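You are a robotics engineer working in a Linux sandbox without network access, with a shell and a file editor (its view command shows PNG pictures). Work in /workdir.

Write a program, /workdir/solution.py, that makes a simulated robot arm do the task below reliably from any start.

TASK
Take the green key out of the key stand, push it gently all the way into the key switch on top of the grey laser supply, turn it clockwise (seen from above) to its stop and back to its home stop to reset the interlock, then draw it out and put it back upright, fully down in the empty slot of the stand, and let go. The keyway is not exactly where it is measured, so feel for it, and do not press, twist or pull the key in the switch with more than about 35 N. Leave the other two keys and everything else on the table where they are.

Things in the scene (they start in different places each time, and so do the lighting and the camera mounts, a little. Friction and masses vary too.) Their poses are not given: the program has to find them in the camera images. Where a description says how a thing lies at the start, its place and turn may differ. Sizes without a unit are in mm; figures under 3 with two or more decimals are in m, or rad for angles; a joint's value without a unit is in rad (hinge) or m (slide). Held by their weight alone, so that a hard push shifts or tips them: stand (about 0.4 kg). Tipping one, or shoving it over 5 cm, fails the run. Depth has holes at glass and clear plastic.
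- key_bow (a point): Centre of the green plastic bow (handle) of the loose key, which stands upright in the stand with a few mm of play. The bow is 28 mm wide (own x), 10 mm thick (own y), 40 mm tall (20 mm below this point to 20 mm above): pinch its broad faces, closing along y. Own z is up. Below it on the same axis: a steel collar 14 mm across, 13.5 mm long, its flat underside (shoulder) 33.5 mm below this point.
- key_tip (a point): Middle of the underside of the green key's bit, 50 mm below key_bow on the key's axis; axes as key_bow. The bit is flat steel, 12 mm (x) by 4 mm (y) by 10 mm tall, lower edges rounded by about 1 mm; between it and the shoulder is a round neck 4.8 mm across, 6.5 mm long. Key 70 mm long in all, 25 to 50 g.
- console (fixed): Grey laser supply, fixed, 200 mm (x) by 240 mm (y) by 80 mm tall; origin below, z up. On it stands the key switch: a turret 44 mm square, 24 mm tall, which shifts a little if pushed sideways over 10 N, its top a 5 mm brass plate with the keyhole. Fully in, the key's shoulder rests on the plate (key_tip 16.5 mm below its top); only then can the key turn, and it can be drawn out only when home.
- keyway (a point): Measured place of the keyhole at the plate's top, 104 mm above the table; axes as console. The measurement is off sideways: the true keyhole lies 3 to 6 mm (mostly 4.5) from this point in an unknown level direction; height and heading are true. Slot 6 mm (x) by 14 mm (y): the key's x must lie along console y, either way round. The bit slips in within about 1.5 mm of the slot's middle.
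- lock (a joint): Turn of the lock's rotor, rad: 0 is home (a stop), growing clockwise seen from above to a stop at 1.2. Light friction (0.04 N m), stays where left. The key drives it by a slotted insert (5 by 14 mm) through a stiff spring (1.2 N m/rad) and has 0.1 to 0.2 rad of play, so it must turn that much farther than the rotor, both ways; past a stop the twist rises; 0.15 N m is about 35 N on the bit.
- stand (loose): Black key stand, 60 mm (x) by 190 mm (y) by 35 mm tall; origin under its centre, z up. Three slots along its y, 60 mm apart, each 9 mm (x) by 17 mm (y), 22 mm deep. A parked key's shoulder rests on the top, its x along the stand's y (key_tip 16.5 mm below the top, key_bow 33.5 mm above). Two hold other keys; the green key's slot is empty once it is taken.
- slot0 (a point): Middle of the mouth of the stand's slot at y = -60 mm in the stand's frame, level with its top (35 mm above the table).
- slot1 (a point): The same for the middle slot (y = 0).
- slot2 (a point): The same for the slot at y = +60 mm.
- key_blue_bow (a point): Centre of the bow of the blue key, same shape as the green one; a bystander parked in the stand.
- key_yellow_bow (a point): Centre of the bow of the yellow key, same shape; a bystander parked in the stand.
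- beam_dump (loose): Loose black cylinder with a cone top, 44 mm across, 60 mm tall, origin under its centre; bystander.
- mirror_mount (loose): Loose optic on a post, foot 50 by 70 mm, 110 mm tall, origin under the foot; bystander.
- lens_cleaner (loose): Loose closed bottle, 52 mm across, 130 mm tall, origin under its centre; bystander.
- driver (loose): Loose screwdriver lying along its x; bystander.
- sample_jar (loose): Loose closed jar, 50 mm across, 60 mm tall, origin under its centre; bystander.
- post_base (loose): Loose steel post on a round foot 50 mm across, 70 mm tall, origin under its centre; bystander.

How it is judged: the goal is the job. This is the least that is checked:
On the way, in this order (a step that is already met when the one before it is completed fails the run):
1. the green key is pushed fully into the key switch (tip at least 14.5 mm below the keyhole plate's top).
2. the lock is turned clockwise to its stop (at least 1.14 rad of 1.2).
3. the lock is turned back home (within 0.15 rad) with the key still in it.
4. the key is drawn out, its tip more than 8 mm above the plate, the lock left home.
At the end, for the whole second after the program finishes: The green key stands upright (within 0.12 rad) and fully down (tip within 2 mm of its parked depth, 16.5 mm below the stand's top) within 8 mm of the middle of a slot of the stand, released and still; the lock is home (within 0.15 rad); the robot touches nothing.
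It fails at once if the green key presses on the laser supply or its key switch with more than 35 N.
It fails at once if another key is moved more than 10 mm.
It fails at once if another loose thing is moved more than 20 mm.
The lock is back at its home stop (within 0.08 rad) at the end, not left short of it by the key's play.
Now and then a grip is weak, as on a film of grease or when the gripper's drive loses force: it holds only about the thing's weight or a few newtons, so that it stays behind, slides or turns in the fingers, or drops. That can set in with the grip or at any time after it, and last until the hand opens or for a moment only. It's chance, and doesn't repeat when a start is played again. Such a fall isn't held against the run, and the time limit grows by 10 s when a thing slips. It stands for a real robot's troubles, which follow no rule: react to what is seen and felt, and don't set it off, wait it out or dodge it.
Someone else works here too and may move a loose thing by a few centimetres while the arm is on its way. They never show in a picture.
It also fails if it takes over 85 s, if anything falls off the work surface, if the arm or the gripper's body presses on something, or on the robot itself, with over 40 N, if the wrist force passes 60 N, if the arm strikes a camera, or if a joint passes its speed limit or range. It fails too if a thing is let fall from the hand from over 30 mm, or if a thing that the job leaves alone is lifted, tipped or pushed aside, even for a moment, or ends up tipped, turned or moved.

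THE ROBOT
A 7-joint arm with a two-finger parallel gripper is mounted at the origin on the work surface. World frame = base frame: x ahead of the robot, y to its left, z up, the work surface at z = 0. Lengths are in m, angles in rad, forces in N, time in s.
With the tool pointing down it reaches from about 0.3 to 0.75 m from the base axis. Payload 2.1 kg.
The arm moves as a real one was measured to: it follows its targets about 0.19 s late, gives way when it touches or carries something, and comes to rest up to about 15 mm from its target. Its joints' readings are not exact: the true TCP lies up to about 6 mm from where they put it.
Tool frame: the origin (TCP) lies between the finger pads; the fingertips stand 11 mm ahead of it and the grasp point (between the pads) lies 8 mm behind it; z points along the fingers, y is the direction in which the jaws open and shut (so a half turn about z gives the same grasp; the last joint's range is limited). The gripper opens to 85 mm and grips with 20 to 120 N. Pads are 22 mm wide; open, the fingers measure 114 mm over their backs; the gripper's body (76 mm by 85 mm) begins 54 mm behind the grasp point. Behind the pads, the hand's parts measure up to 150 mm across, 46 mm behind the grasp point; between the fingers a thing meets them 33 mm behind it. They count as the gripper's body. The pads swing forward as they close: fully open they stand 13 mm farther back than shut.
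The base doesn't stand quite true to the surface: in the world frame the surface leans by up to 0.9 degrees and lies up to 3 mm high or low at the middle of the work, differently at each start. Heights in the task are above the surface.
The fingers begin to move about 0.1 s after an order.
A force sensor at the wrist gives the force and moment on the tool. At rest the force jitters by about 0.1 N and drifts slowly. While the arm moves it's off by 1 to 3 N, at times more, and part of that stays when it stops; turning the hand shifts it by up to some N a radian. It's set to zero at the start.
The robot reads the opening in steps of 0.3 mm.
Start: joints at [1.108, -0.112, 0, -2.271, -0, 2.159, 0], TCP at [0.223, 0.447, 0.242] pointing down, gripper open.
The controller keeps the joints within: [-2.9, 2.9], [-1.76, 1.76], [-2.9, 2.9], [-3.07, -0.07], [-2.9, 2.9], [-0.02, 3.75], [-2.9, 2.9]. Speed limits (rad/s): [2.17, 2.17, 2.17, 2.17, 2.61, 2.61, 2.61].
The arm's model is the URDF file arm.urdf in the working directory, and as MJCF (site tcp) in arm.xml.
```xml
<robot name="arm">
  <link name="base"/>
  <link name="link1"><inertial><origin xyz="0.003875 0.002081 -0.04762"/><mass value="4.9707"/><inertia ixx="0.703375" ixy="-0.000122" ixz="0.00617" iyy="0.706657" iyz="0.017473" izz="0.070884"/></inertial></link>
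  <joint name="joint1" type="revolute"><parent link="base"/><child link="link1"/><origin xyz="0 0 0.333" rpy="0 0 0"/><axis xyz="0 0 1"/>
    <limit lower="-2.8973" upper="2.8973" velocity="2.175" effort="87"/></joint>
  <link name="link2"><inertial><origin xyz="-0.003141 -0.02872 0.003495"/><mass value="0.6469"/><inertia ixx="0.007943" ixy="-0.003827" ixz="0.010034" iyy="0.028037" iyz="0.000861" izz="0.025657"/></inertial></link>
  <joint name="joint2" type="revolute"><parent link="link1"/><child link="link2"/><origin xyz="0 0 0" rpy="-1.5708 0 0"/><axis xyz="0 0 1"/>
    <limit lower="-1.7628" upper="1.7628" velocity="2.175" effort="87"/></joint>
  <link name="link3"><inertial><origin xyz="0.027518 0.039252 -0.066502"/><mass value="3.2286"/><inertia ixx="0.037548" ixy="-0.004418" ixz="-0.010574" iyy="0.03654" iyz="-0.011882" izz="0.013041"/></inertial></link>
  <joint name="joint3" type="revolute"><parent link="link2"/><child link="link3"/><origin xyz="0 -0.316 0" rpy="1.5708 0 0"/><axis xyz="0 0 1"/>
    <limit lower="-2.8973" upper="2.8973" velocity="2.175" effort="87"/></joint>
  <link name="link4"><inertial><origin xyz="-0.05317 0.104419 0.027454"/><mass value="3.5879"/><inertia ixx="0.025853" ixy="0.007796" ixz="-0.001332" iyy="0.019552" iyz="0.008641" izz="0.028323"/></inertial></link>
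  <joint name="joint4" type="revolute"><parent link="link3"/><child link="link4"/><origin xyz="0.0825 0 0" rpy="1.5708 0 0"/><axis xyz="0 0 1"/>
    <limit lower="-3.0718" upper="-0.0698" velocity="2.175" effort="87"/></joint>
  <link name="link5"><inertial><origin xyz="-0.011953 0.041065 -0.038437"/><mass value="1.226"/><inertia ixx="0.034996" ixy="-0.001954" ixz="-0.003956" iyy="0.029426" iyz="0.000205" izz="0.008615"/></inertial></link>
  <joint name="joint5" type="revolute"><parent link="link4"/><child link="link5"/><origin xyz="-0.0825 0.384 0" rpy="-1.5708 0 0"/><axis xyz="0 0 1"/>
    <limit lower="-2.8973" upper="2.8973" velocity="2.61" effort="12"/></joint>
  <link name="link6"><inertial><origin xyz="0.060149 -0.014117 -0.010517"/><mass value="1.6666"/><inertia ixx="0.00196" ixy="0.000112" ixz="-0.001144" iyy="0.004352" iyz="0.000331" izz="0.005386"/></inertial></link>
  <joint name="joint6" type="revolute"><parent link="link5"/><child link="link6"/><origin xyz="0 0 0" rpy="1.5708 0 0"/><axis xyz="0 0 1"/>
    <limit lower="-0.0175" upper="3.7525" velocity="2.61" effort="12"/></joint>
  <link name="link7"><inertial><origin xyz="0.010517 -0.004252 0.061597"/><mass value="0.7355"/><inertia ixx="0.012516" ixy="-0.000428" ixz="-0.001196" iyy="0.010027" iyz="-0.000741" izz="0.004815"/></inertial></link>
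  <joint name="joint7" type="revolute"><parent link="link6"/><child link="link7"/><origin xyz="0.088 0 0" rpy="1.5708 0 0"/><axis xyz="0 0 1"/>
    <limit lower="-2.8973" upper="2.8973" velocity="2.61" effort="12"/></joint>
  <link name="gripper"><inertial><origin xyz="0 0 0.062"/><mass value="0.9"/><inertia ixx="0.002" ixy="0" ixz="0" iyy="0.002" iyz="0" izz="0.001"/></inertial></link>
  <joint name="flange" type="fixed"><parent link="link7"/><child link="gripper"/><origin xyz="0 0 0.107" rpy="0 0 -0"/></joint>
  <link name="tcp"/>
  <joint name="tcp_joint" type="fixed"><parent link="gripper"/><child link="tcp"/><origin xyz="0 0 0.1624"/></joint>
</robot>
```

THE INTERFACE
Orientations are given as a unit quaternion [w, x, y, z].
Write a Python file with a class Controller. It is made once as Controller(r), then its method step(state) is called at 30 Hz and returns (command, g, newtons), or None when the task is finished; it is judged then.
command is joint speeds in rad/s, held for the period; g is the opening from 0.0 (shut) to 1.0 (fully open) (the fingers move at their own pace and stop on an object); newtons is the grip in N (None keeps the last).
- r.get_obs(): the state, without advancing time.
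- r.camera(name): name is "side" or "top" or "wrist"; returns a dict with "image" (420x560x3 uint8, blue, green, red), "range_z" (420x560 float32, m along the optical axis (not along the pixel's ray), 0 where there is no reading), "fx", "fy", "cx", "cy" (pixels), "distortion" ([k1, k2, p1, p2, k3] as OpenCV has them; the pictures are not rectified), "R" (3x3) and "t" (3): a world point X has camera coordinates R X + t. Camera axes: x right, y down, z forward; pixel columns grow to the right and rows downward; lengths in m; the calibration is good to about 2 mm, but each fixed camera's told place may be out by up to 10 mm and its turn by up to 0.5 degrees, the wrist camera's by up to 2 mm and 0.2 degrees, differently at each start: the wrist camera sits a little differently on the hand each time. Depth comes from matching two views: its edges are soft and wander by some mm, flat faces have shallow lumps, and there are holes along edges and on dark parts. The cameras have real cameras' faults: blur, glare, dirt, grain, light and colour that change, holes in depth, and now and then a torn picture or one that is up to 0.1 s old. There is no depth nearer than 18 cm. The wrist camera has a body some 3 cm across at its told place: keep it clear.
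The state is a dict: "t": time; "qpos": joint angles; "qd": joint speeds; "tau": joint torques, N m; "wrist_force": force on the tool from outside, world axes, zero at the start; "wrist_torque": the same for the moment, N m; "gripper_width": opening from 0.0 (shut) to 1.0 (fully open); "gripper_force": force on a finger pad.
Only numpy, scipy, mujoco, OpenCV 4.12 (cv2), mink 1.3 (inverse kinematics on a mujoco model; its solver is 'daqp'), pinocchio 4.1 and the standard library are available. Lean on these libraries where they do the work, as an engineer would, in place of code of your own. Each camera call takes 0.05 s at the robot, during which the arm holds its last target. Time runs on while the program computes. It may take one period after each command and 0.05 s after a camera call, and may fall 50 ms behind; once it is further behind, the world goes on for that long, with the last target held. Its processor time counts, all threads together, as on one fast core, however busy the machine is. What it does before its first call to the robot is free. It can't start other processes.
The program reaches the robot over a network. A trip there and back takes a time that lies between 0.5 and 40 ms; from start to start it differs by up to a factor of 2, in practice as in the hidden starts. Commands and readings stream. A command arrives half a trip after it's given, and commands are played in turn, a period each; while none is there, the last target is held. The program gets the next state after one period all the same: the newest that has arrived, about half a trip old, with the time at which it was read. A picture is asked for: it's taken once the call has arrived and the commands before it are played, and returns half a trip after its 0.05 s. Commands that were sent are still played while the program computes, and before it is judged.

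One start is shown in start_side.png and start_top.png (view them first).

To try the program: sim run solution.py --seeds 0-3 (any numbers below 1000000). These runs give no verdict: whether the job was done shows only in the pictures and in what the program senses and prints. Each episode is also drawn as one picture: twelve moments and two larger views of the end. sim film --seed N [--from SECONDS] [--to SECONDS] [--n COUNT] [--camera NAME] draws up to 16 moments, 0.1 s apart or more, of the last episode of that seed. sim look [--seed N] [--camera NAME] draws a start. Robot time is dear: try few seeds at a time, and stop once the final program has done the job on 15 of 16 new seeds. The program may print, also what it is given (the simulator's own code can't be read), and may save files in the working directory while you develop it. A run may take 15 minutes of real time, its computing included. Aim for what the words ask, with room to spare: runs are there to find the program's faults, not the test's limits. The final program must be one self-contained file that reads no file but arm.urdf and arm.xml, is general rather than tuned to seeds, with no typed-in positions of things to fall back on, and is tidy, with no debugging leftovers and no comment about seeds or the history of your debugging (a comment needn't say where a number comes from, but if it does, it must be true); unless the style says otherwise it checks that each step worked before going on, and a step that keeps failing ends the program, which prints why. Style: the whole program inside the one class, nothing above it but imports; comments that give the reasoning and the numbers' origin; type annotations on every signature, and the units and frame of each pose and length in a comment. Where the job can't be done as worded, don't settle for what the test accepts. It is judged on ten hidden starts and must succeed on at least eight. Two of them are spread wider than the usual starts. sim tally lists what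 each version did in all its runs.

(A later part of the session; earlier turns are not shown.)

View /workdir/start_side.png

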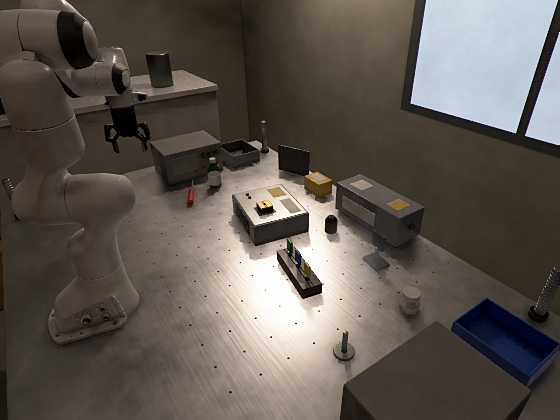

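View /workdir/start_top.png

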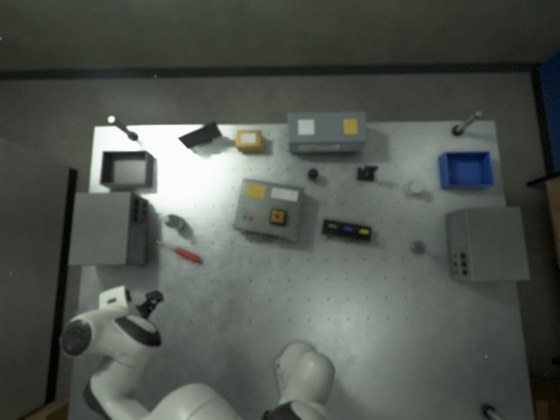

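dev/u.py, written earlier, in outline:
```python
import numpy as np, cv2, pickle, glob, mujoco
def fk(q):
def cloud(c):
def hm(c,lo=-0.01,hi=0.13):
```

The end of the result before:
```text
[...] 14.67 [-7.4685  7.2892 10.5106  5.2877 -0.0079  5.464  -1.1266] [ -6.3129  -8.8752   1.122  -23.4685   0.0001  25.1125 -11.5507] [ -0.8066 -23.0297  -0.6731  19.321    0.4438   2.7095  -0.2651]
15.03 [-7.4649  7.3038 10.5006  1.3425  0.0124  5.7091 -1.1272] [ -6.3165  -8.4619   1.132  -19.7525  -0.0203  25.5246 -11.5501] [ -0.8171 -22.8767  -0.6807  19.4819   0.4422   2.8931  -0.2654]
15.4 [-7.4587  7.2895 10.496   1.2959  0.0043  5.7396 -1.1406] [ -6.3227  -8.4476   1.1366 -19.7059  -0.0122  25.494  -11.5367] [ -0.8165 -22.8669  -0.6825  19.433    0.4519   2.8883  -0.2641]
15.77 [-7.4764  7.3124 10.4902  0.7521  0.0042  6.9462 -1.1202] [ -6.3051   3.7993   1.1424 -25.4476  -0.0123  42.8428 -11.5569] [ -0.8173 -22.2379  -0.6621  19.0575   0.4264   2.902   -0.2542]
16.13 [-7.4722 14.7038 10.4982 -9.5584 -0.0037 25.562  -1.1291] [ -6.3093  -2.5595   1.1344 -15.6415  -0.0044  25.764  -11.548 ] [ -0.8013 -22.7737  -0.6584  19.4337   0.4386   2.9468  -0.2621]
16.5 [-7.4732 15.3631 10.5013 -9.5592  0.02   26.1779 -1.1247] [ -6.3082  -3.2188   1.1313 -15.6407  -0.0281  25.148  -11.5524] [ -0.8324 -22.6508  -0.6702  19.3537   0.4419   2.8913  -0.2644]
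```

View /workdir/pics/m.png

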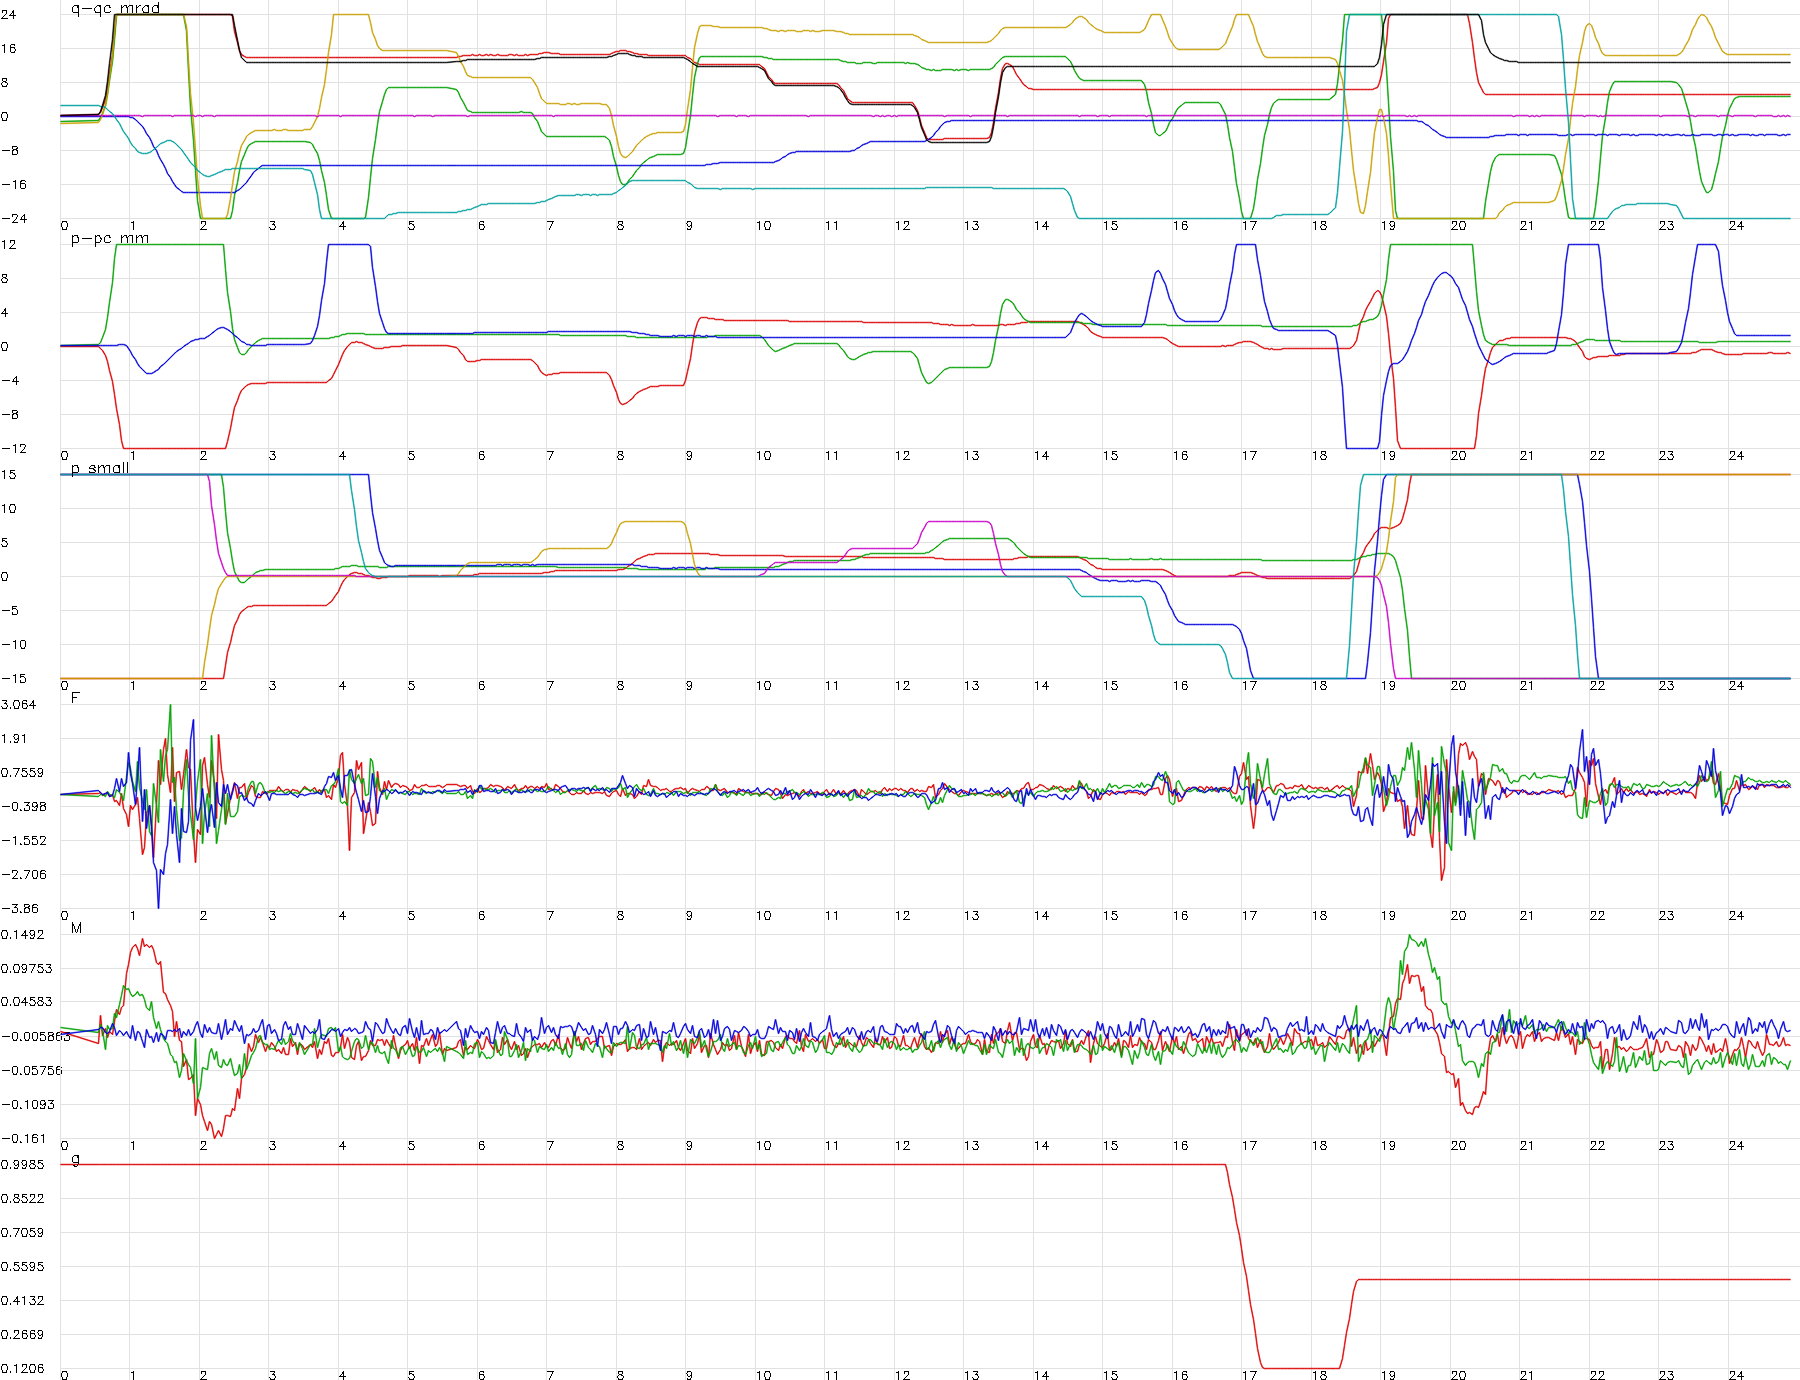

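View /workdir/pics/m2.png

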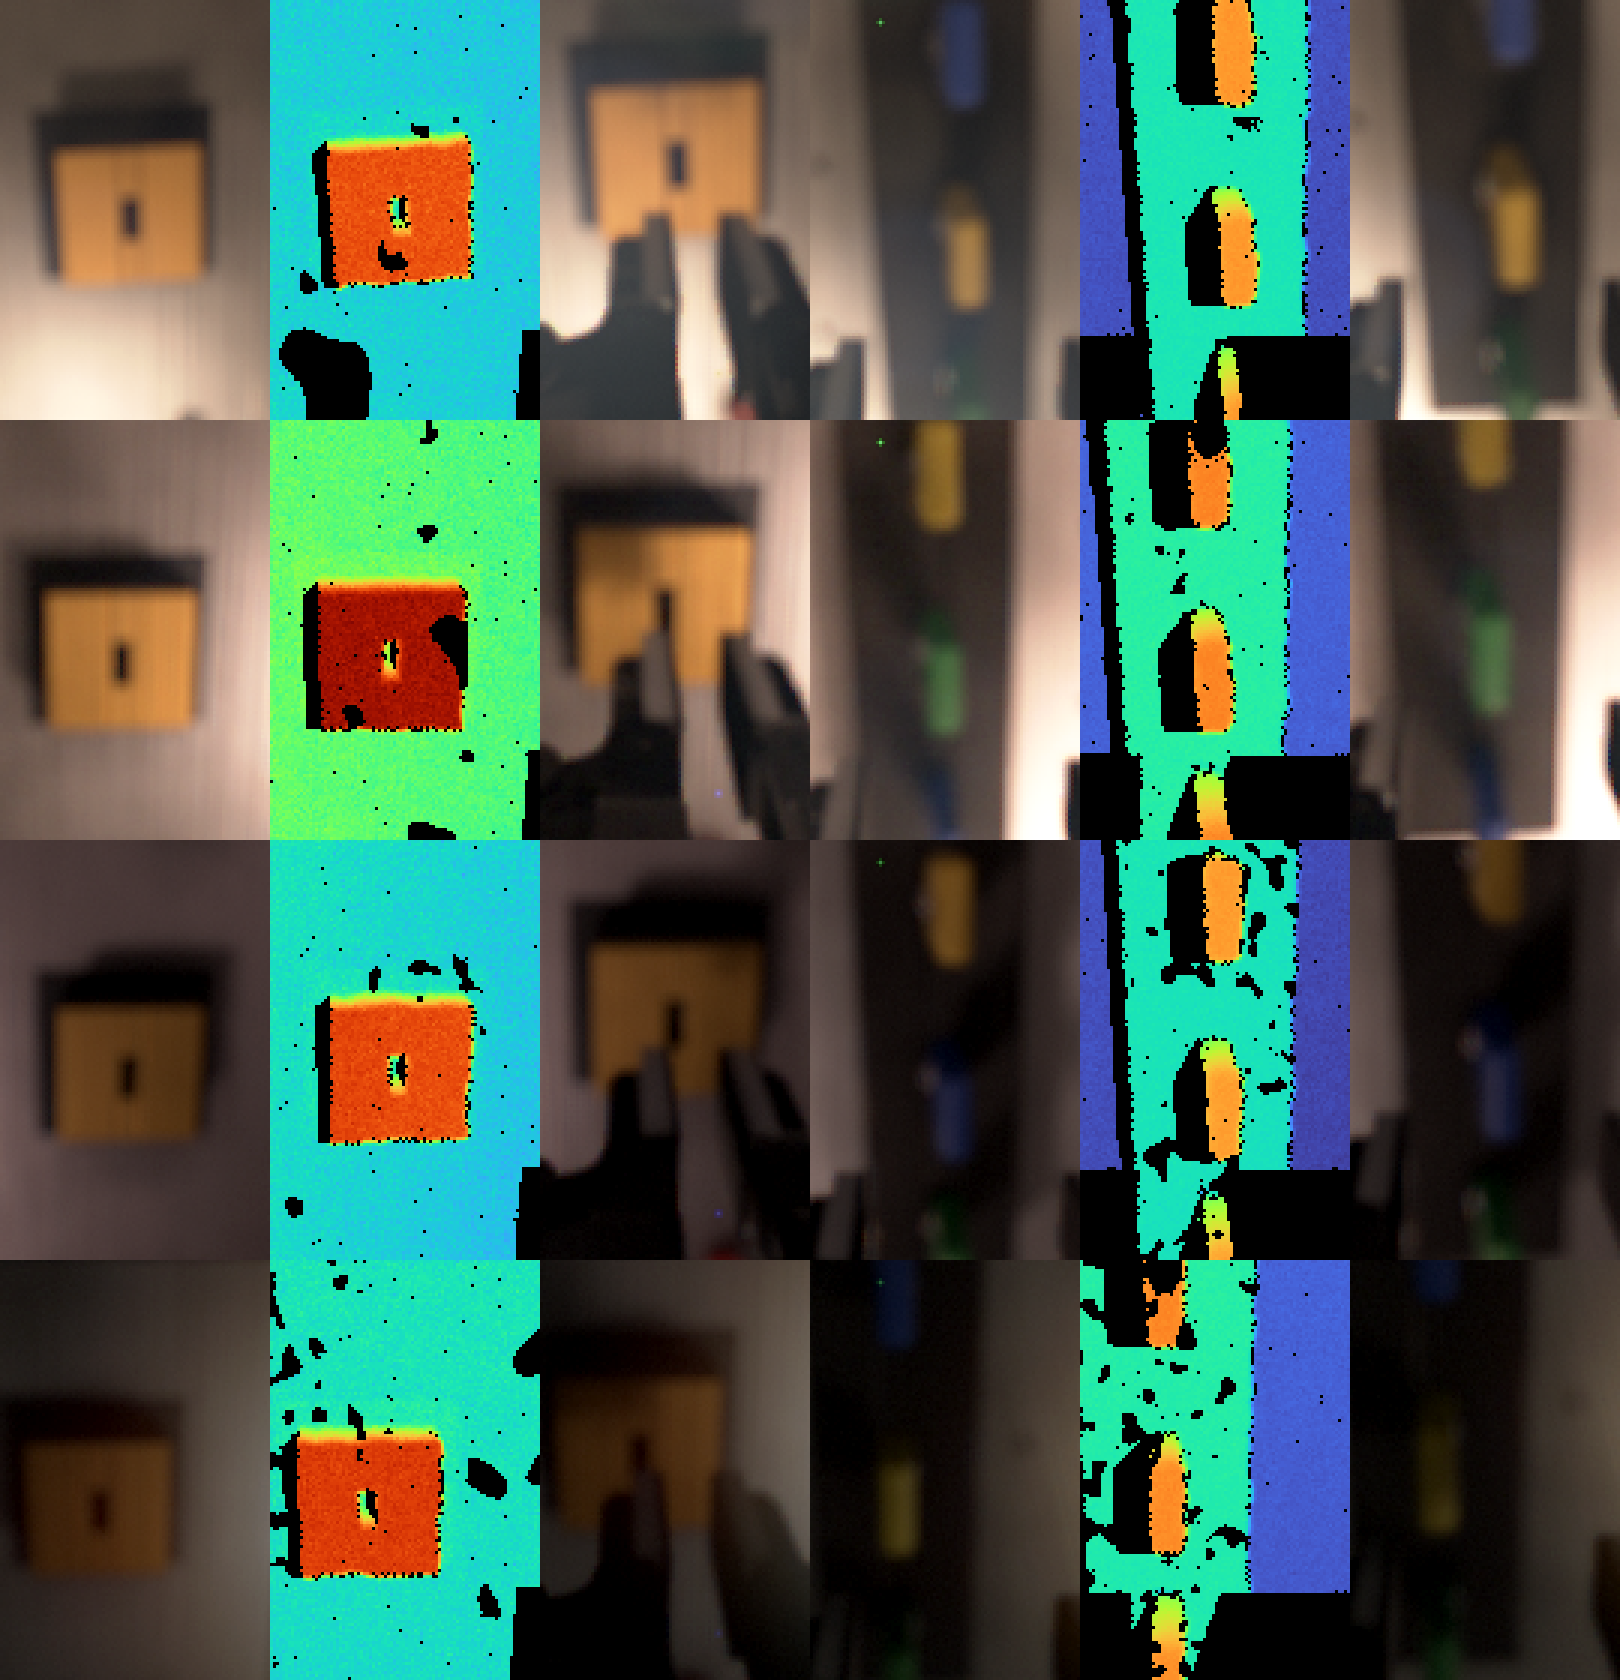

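```bash
cd /workdir; cat > dev/a3.py <<'E'
from u import *
from scipy.optimize import least_squares
S=[]
for f in sorted(glob.glob('data/p1_*')):
    log,pics=pickle.load(open(f,'rb'))
    t=np.array([l[0]['t'] for l in log]);q=np.array([l[0]['qpos'] for l in log]);qc=np.array([l[1] for l in log]);qd=np.array([l[0]['qd'] for l in log]);tau=np.array([l[0]['tau'] for l in log])
    G=[];J=[];Z=[]
    for x in q:
        D.qpos[:]=x;D.qvel[:]=0;mujoco.mj_forward(M,D);G.append(D.qfrc_bias.copy());j=np.zeros((6,7));mujoco.mj_jacSite(M,D,j[:3],j[3:],0);J.append(j);Z.append(D.site_xmat[0].reshape(3,3)[:,2].copy())
    G,J,Z=map(np.array,(G,J,Z))
    idx=np.arange(len(t));ok=(idx>8)&(np.convolve(np.r_[0,np.diff(t)]>.05,np.ones(7),'same')==0)
    def res(x):
        e=np.stack([np.interp(idx-x[19],idx,qc[:,k]) for k in range(7)],1)-q
        Jv=J[:,:3]+np.cross(J[:,3:],-x[18]*Z[:,:,None],axis=1);Jw=J[:,3:]
        A=np.einsum('nij,nik->njk',Jv,Jv);B=np.einsum('nij,nik->njk',Jw,Jw)
        K=np.diag(x[:7])+x[7]*A+x[8]*B;Dm=np.diag(x[9:16])+x[16]*A+x[17]*B
        return (np.einsum('njk,nk->nj',K,e)-np.einsum('njk,nk->nj',Dm,qd)+G-tau+x[20:27])[ok].ravel()
    x0=np.r_[40,30,50,25,35,25,10,400,15,4,6,5,5,3,2,1,37,2,.16,1.5,np.zeros(7)]
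    r=least_squares(res,x0,x_scale=abs(x0)+.1,loss='soft_l1',f_scale=.05);print(r.x,res(r.x).reshape(-1,7).std(0))
    for k in range(7):
        a=(qd[:,k]>.004)&(qd[:,k]<.05);b=(qd[:,k]<-.004)&(qd[:,k]>-.05);y=(tau-G)[:,k];st=abs(qd[:,k])<.002
        print(k,np.median(y[a]).round(2) if a.any() else None,np.median(y[b]).round(2) if b.any() else None,np.percentile(y[st],[.5,99.5]), [np.median(y[m]).round(2) if m.any() else None for m in (qd[:,k]>.1,qd[:,k]<-.1)])
    print(np.unique(np.diff(t).round(3),return_counts=True))
E
python dev/a3.py
```

```text
[ 36.9717  30.0629  51.29    25.4894  -0.9101  25.2555  10.164  405.3378  14.4091   5.3621   7.2405   6.7612   5.5237  -1.7922   1.965    1.2467  35.951    1.9196   0.1634   2.9968  -0.2667   0.0597
  -0.2627  -0.3093  -0.0103  -0.0948  -0.0523] [0.088  0.086  0.0454 0.0256 0.0112 0.0137 0.0117]
0 None -0.77 [-0.9129  0.5137] [None, np.float64(-1.14)]
1 0.38 -1.66 [-0.8146  0.7021] [np.float64(0.48), np.float64(-1.58)]
2 0.38 -1.55 [-2.2059  1.3822] [None, None]
3 0.18 -1.47 [-1.7762  0.3124] [np.float64(0.09), np.float64(-1.67)]
4 None None [-0.3604  0.0214] [None, None]
5 0.54 -0.96 [-0.9742  0.6303] [np.float64(0.55), np.float64(-1.05)]
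6 None -0.35 [-0.3722  0.0305] [None, np.float64(-0.36)]
(array([0.033, 0.083, 0.092, 0.133, 0.55 ]), array([716,   3,   1,   1,   1]))
[ 38.5325  29.3785  51.8731  25.2367 -16.8028  24.8554   9.3118 412.0326  15.3652   5.6866   7.5225   5.3035   5.5455  -2.7454   1.8762   1.1801  36.4928   1.9637   0.1646   2.977   -0.3498   0.2021
  -0.2796  -0.2935  -0.001   -0.0946  -0.0515] [0.0637 0.0642 0.0474 0.0242 0.0116 0.0132 0.0119]
0 None -0.85 [-0.9687  0.5737] [None, np.float64(-0.91)]
1 0.79 -1.7 [-1.2203  1.1642] [np.float64(0.76), np.float64(-1.86)]
2 0.35 -2.27 [-1.6867  2.18  ] [None, None]
3 0.25 -1.48 [-1.7708  0.3636] [np.float64(0.1), np.float64(-1.41)]
4 None None [-0.3666  0.04  ] [None, None]
5 0.55 -1.07 [-1.0839  0.649 ] [np.float64(0.57), np.float64(-1.14)]
6 None -0.34 [-0.3675 -0.0364] [None, np.float64(-0.35)]
(array([0.033, 0.083, 0.092, 0.133, 0.558]), array([716,   3,   1,   1,   1]))
[ 38.1111  29.2543  51.0267  24.9074  13.6158  25.9811  10.5834 405.0334  13.4572   5.4602   7.3895   6.6801   5.494   -1.5435   2.0097   1.4166  35.6487   1.3669   0.1653   3.0008  -0.078   -0.1238
  -0.0601  -0.4339  -0.0157  -0.1265  -0.0582] [0.0984 0.0399 0.0936 0.0301 0.0209 0.0168 0.0142]
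0 None -0.48 [-0.7472  0.5782] [None, np.float64(-0.76)]
1 0.41 -1.69 [-1.5318  0.6924] [np.float64(0.28), np.float64(-1.94)]
2 0.45 -1.67 [-1.681   1.9387] [None, None]
3 0.06 -1.64 [-1.6488  0.147 ] [np.float64(-0.11), np.float64(-1.56)]
4 -0.36 None [-0.3683  0.0103] [None, None]
5 0.57 -1.06 [-1.057   0.6321] [np.float64(0.56), np.float64(-1.05)]
6 None -0.33 [-0.3713 -0.0345] [None, np.float64(-0.36)]
(array([0.033, 0.083, 0.092, 0.133, 0.542]), array([716,   3,   1,   1,   1]))
[ 38.1357  29.1867  56.3432  23.983  -38.1919  25.7463  10.1151 399.45    13.8181   5.4978   7.0591  -0.5519   5.3815   0.4798   2.1377   1.2763  36.7772   1.8644   0.1599   2.8766  -0.2087   0.4135
  -0.2108  -0.1865  -0.0012  -0.0736  -0.0519] [0.179  0.0381 0.1327 0.0259 0.0131 0.0176 0.0168]
0 0.77 -0.54 [-0.6696  0.7919] [None, np.float64(-0.77)]
1 0.7 -1.12 [-0.3094  1.2172] [np.float64(0.97), np.float64(-1.97)]
2 0.68 -1.47 [-1.6072  3.0096] [None, None]
3 0.33 -1.31 [-1.8457  0.393 ] [np.float64(0.22), np.float64(-1.48)]
4 None None [-0.3601  0.0645] [None, None]
5 0.6 -1.02 [-1.0252  0.6418] [np.float64(0.59), np.float64(-1.08)]
6 None -0.35 [-0.3679  0.0505] [None, np.float64(-0.34)]
(array([0.033, 0.083, 0.092, 0.133, 0.542]), array([716,   3,   1,   1,   1]))
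```

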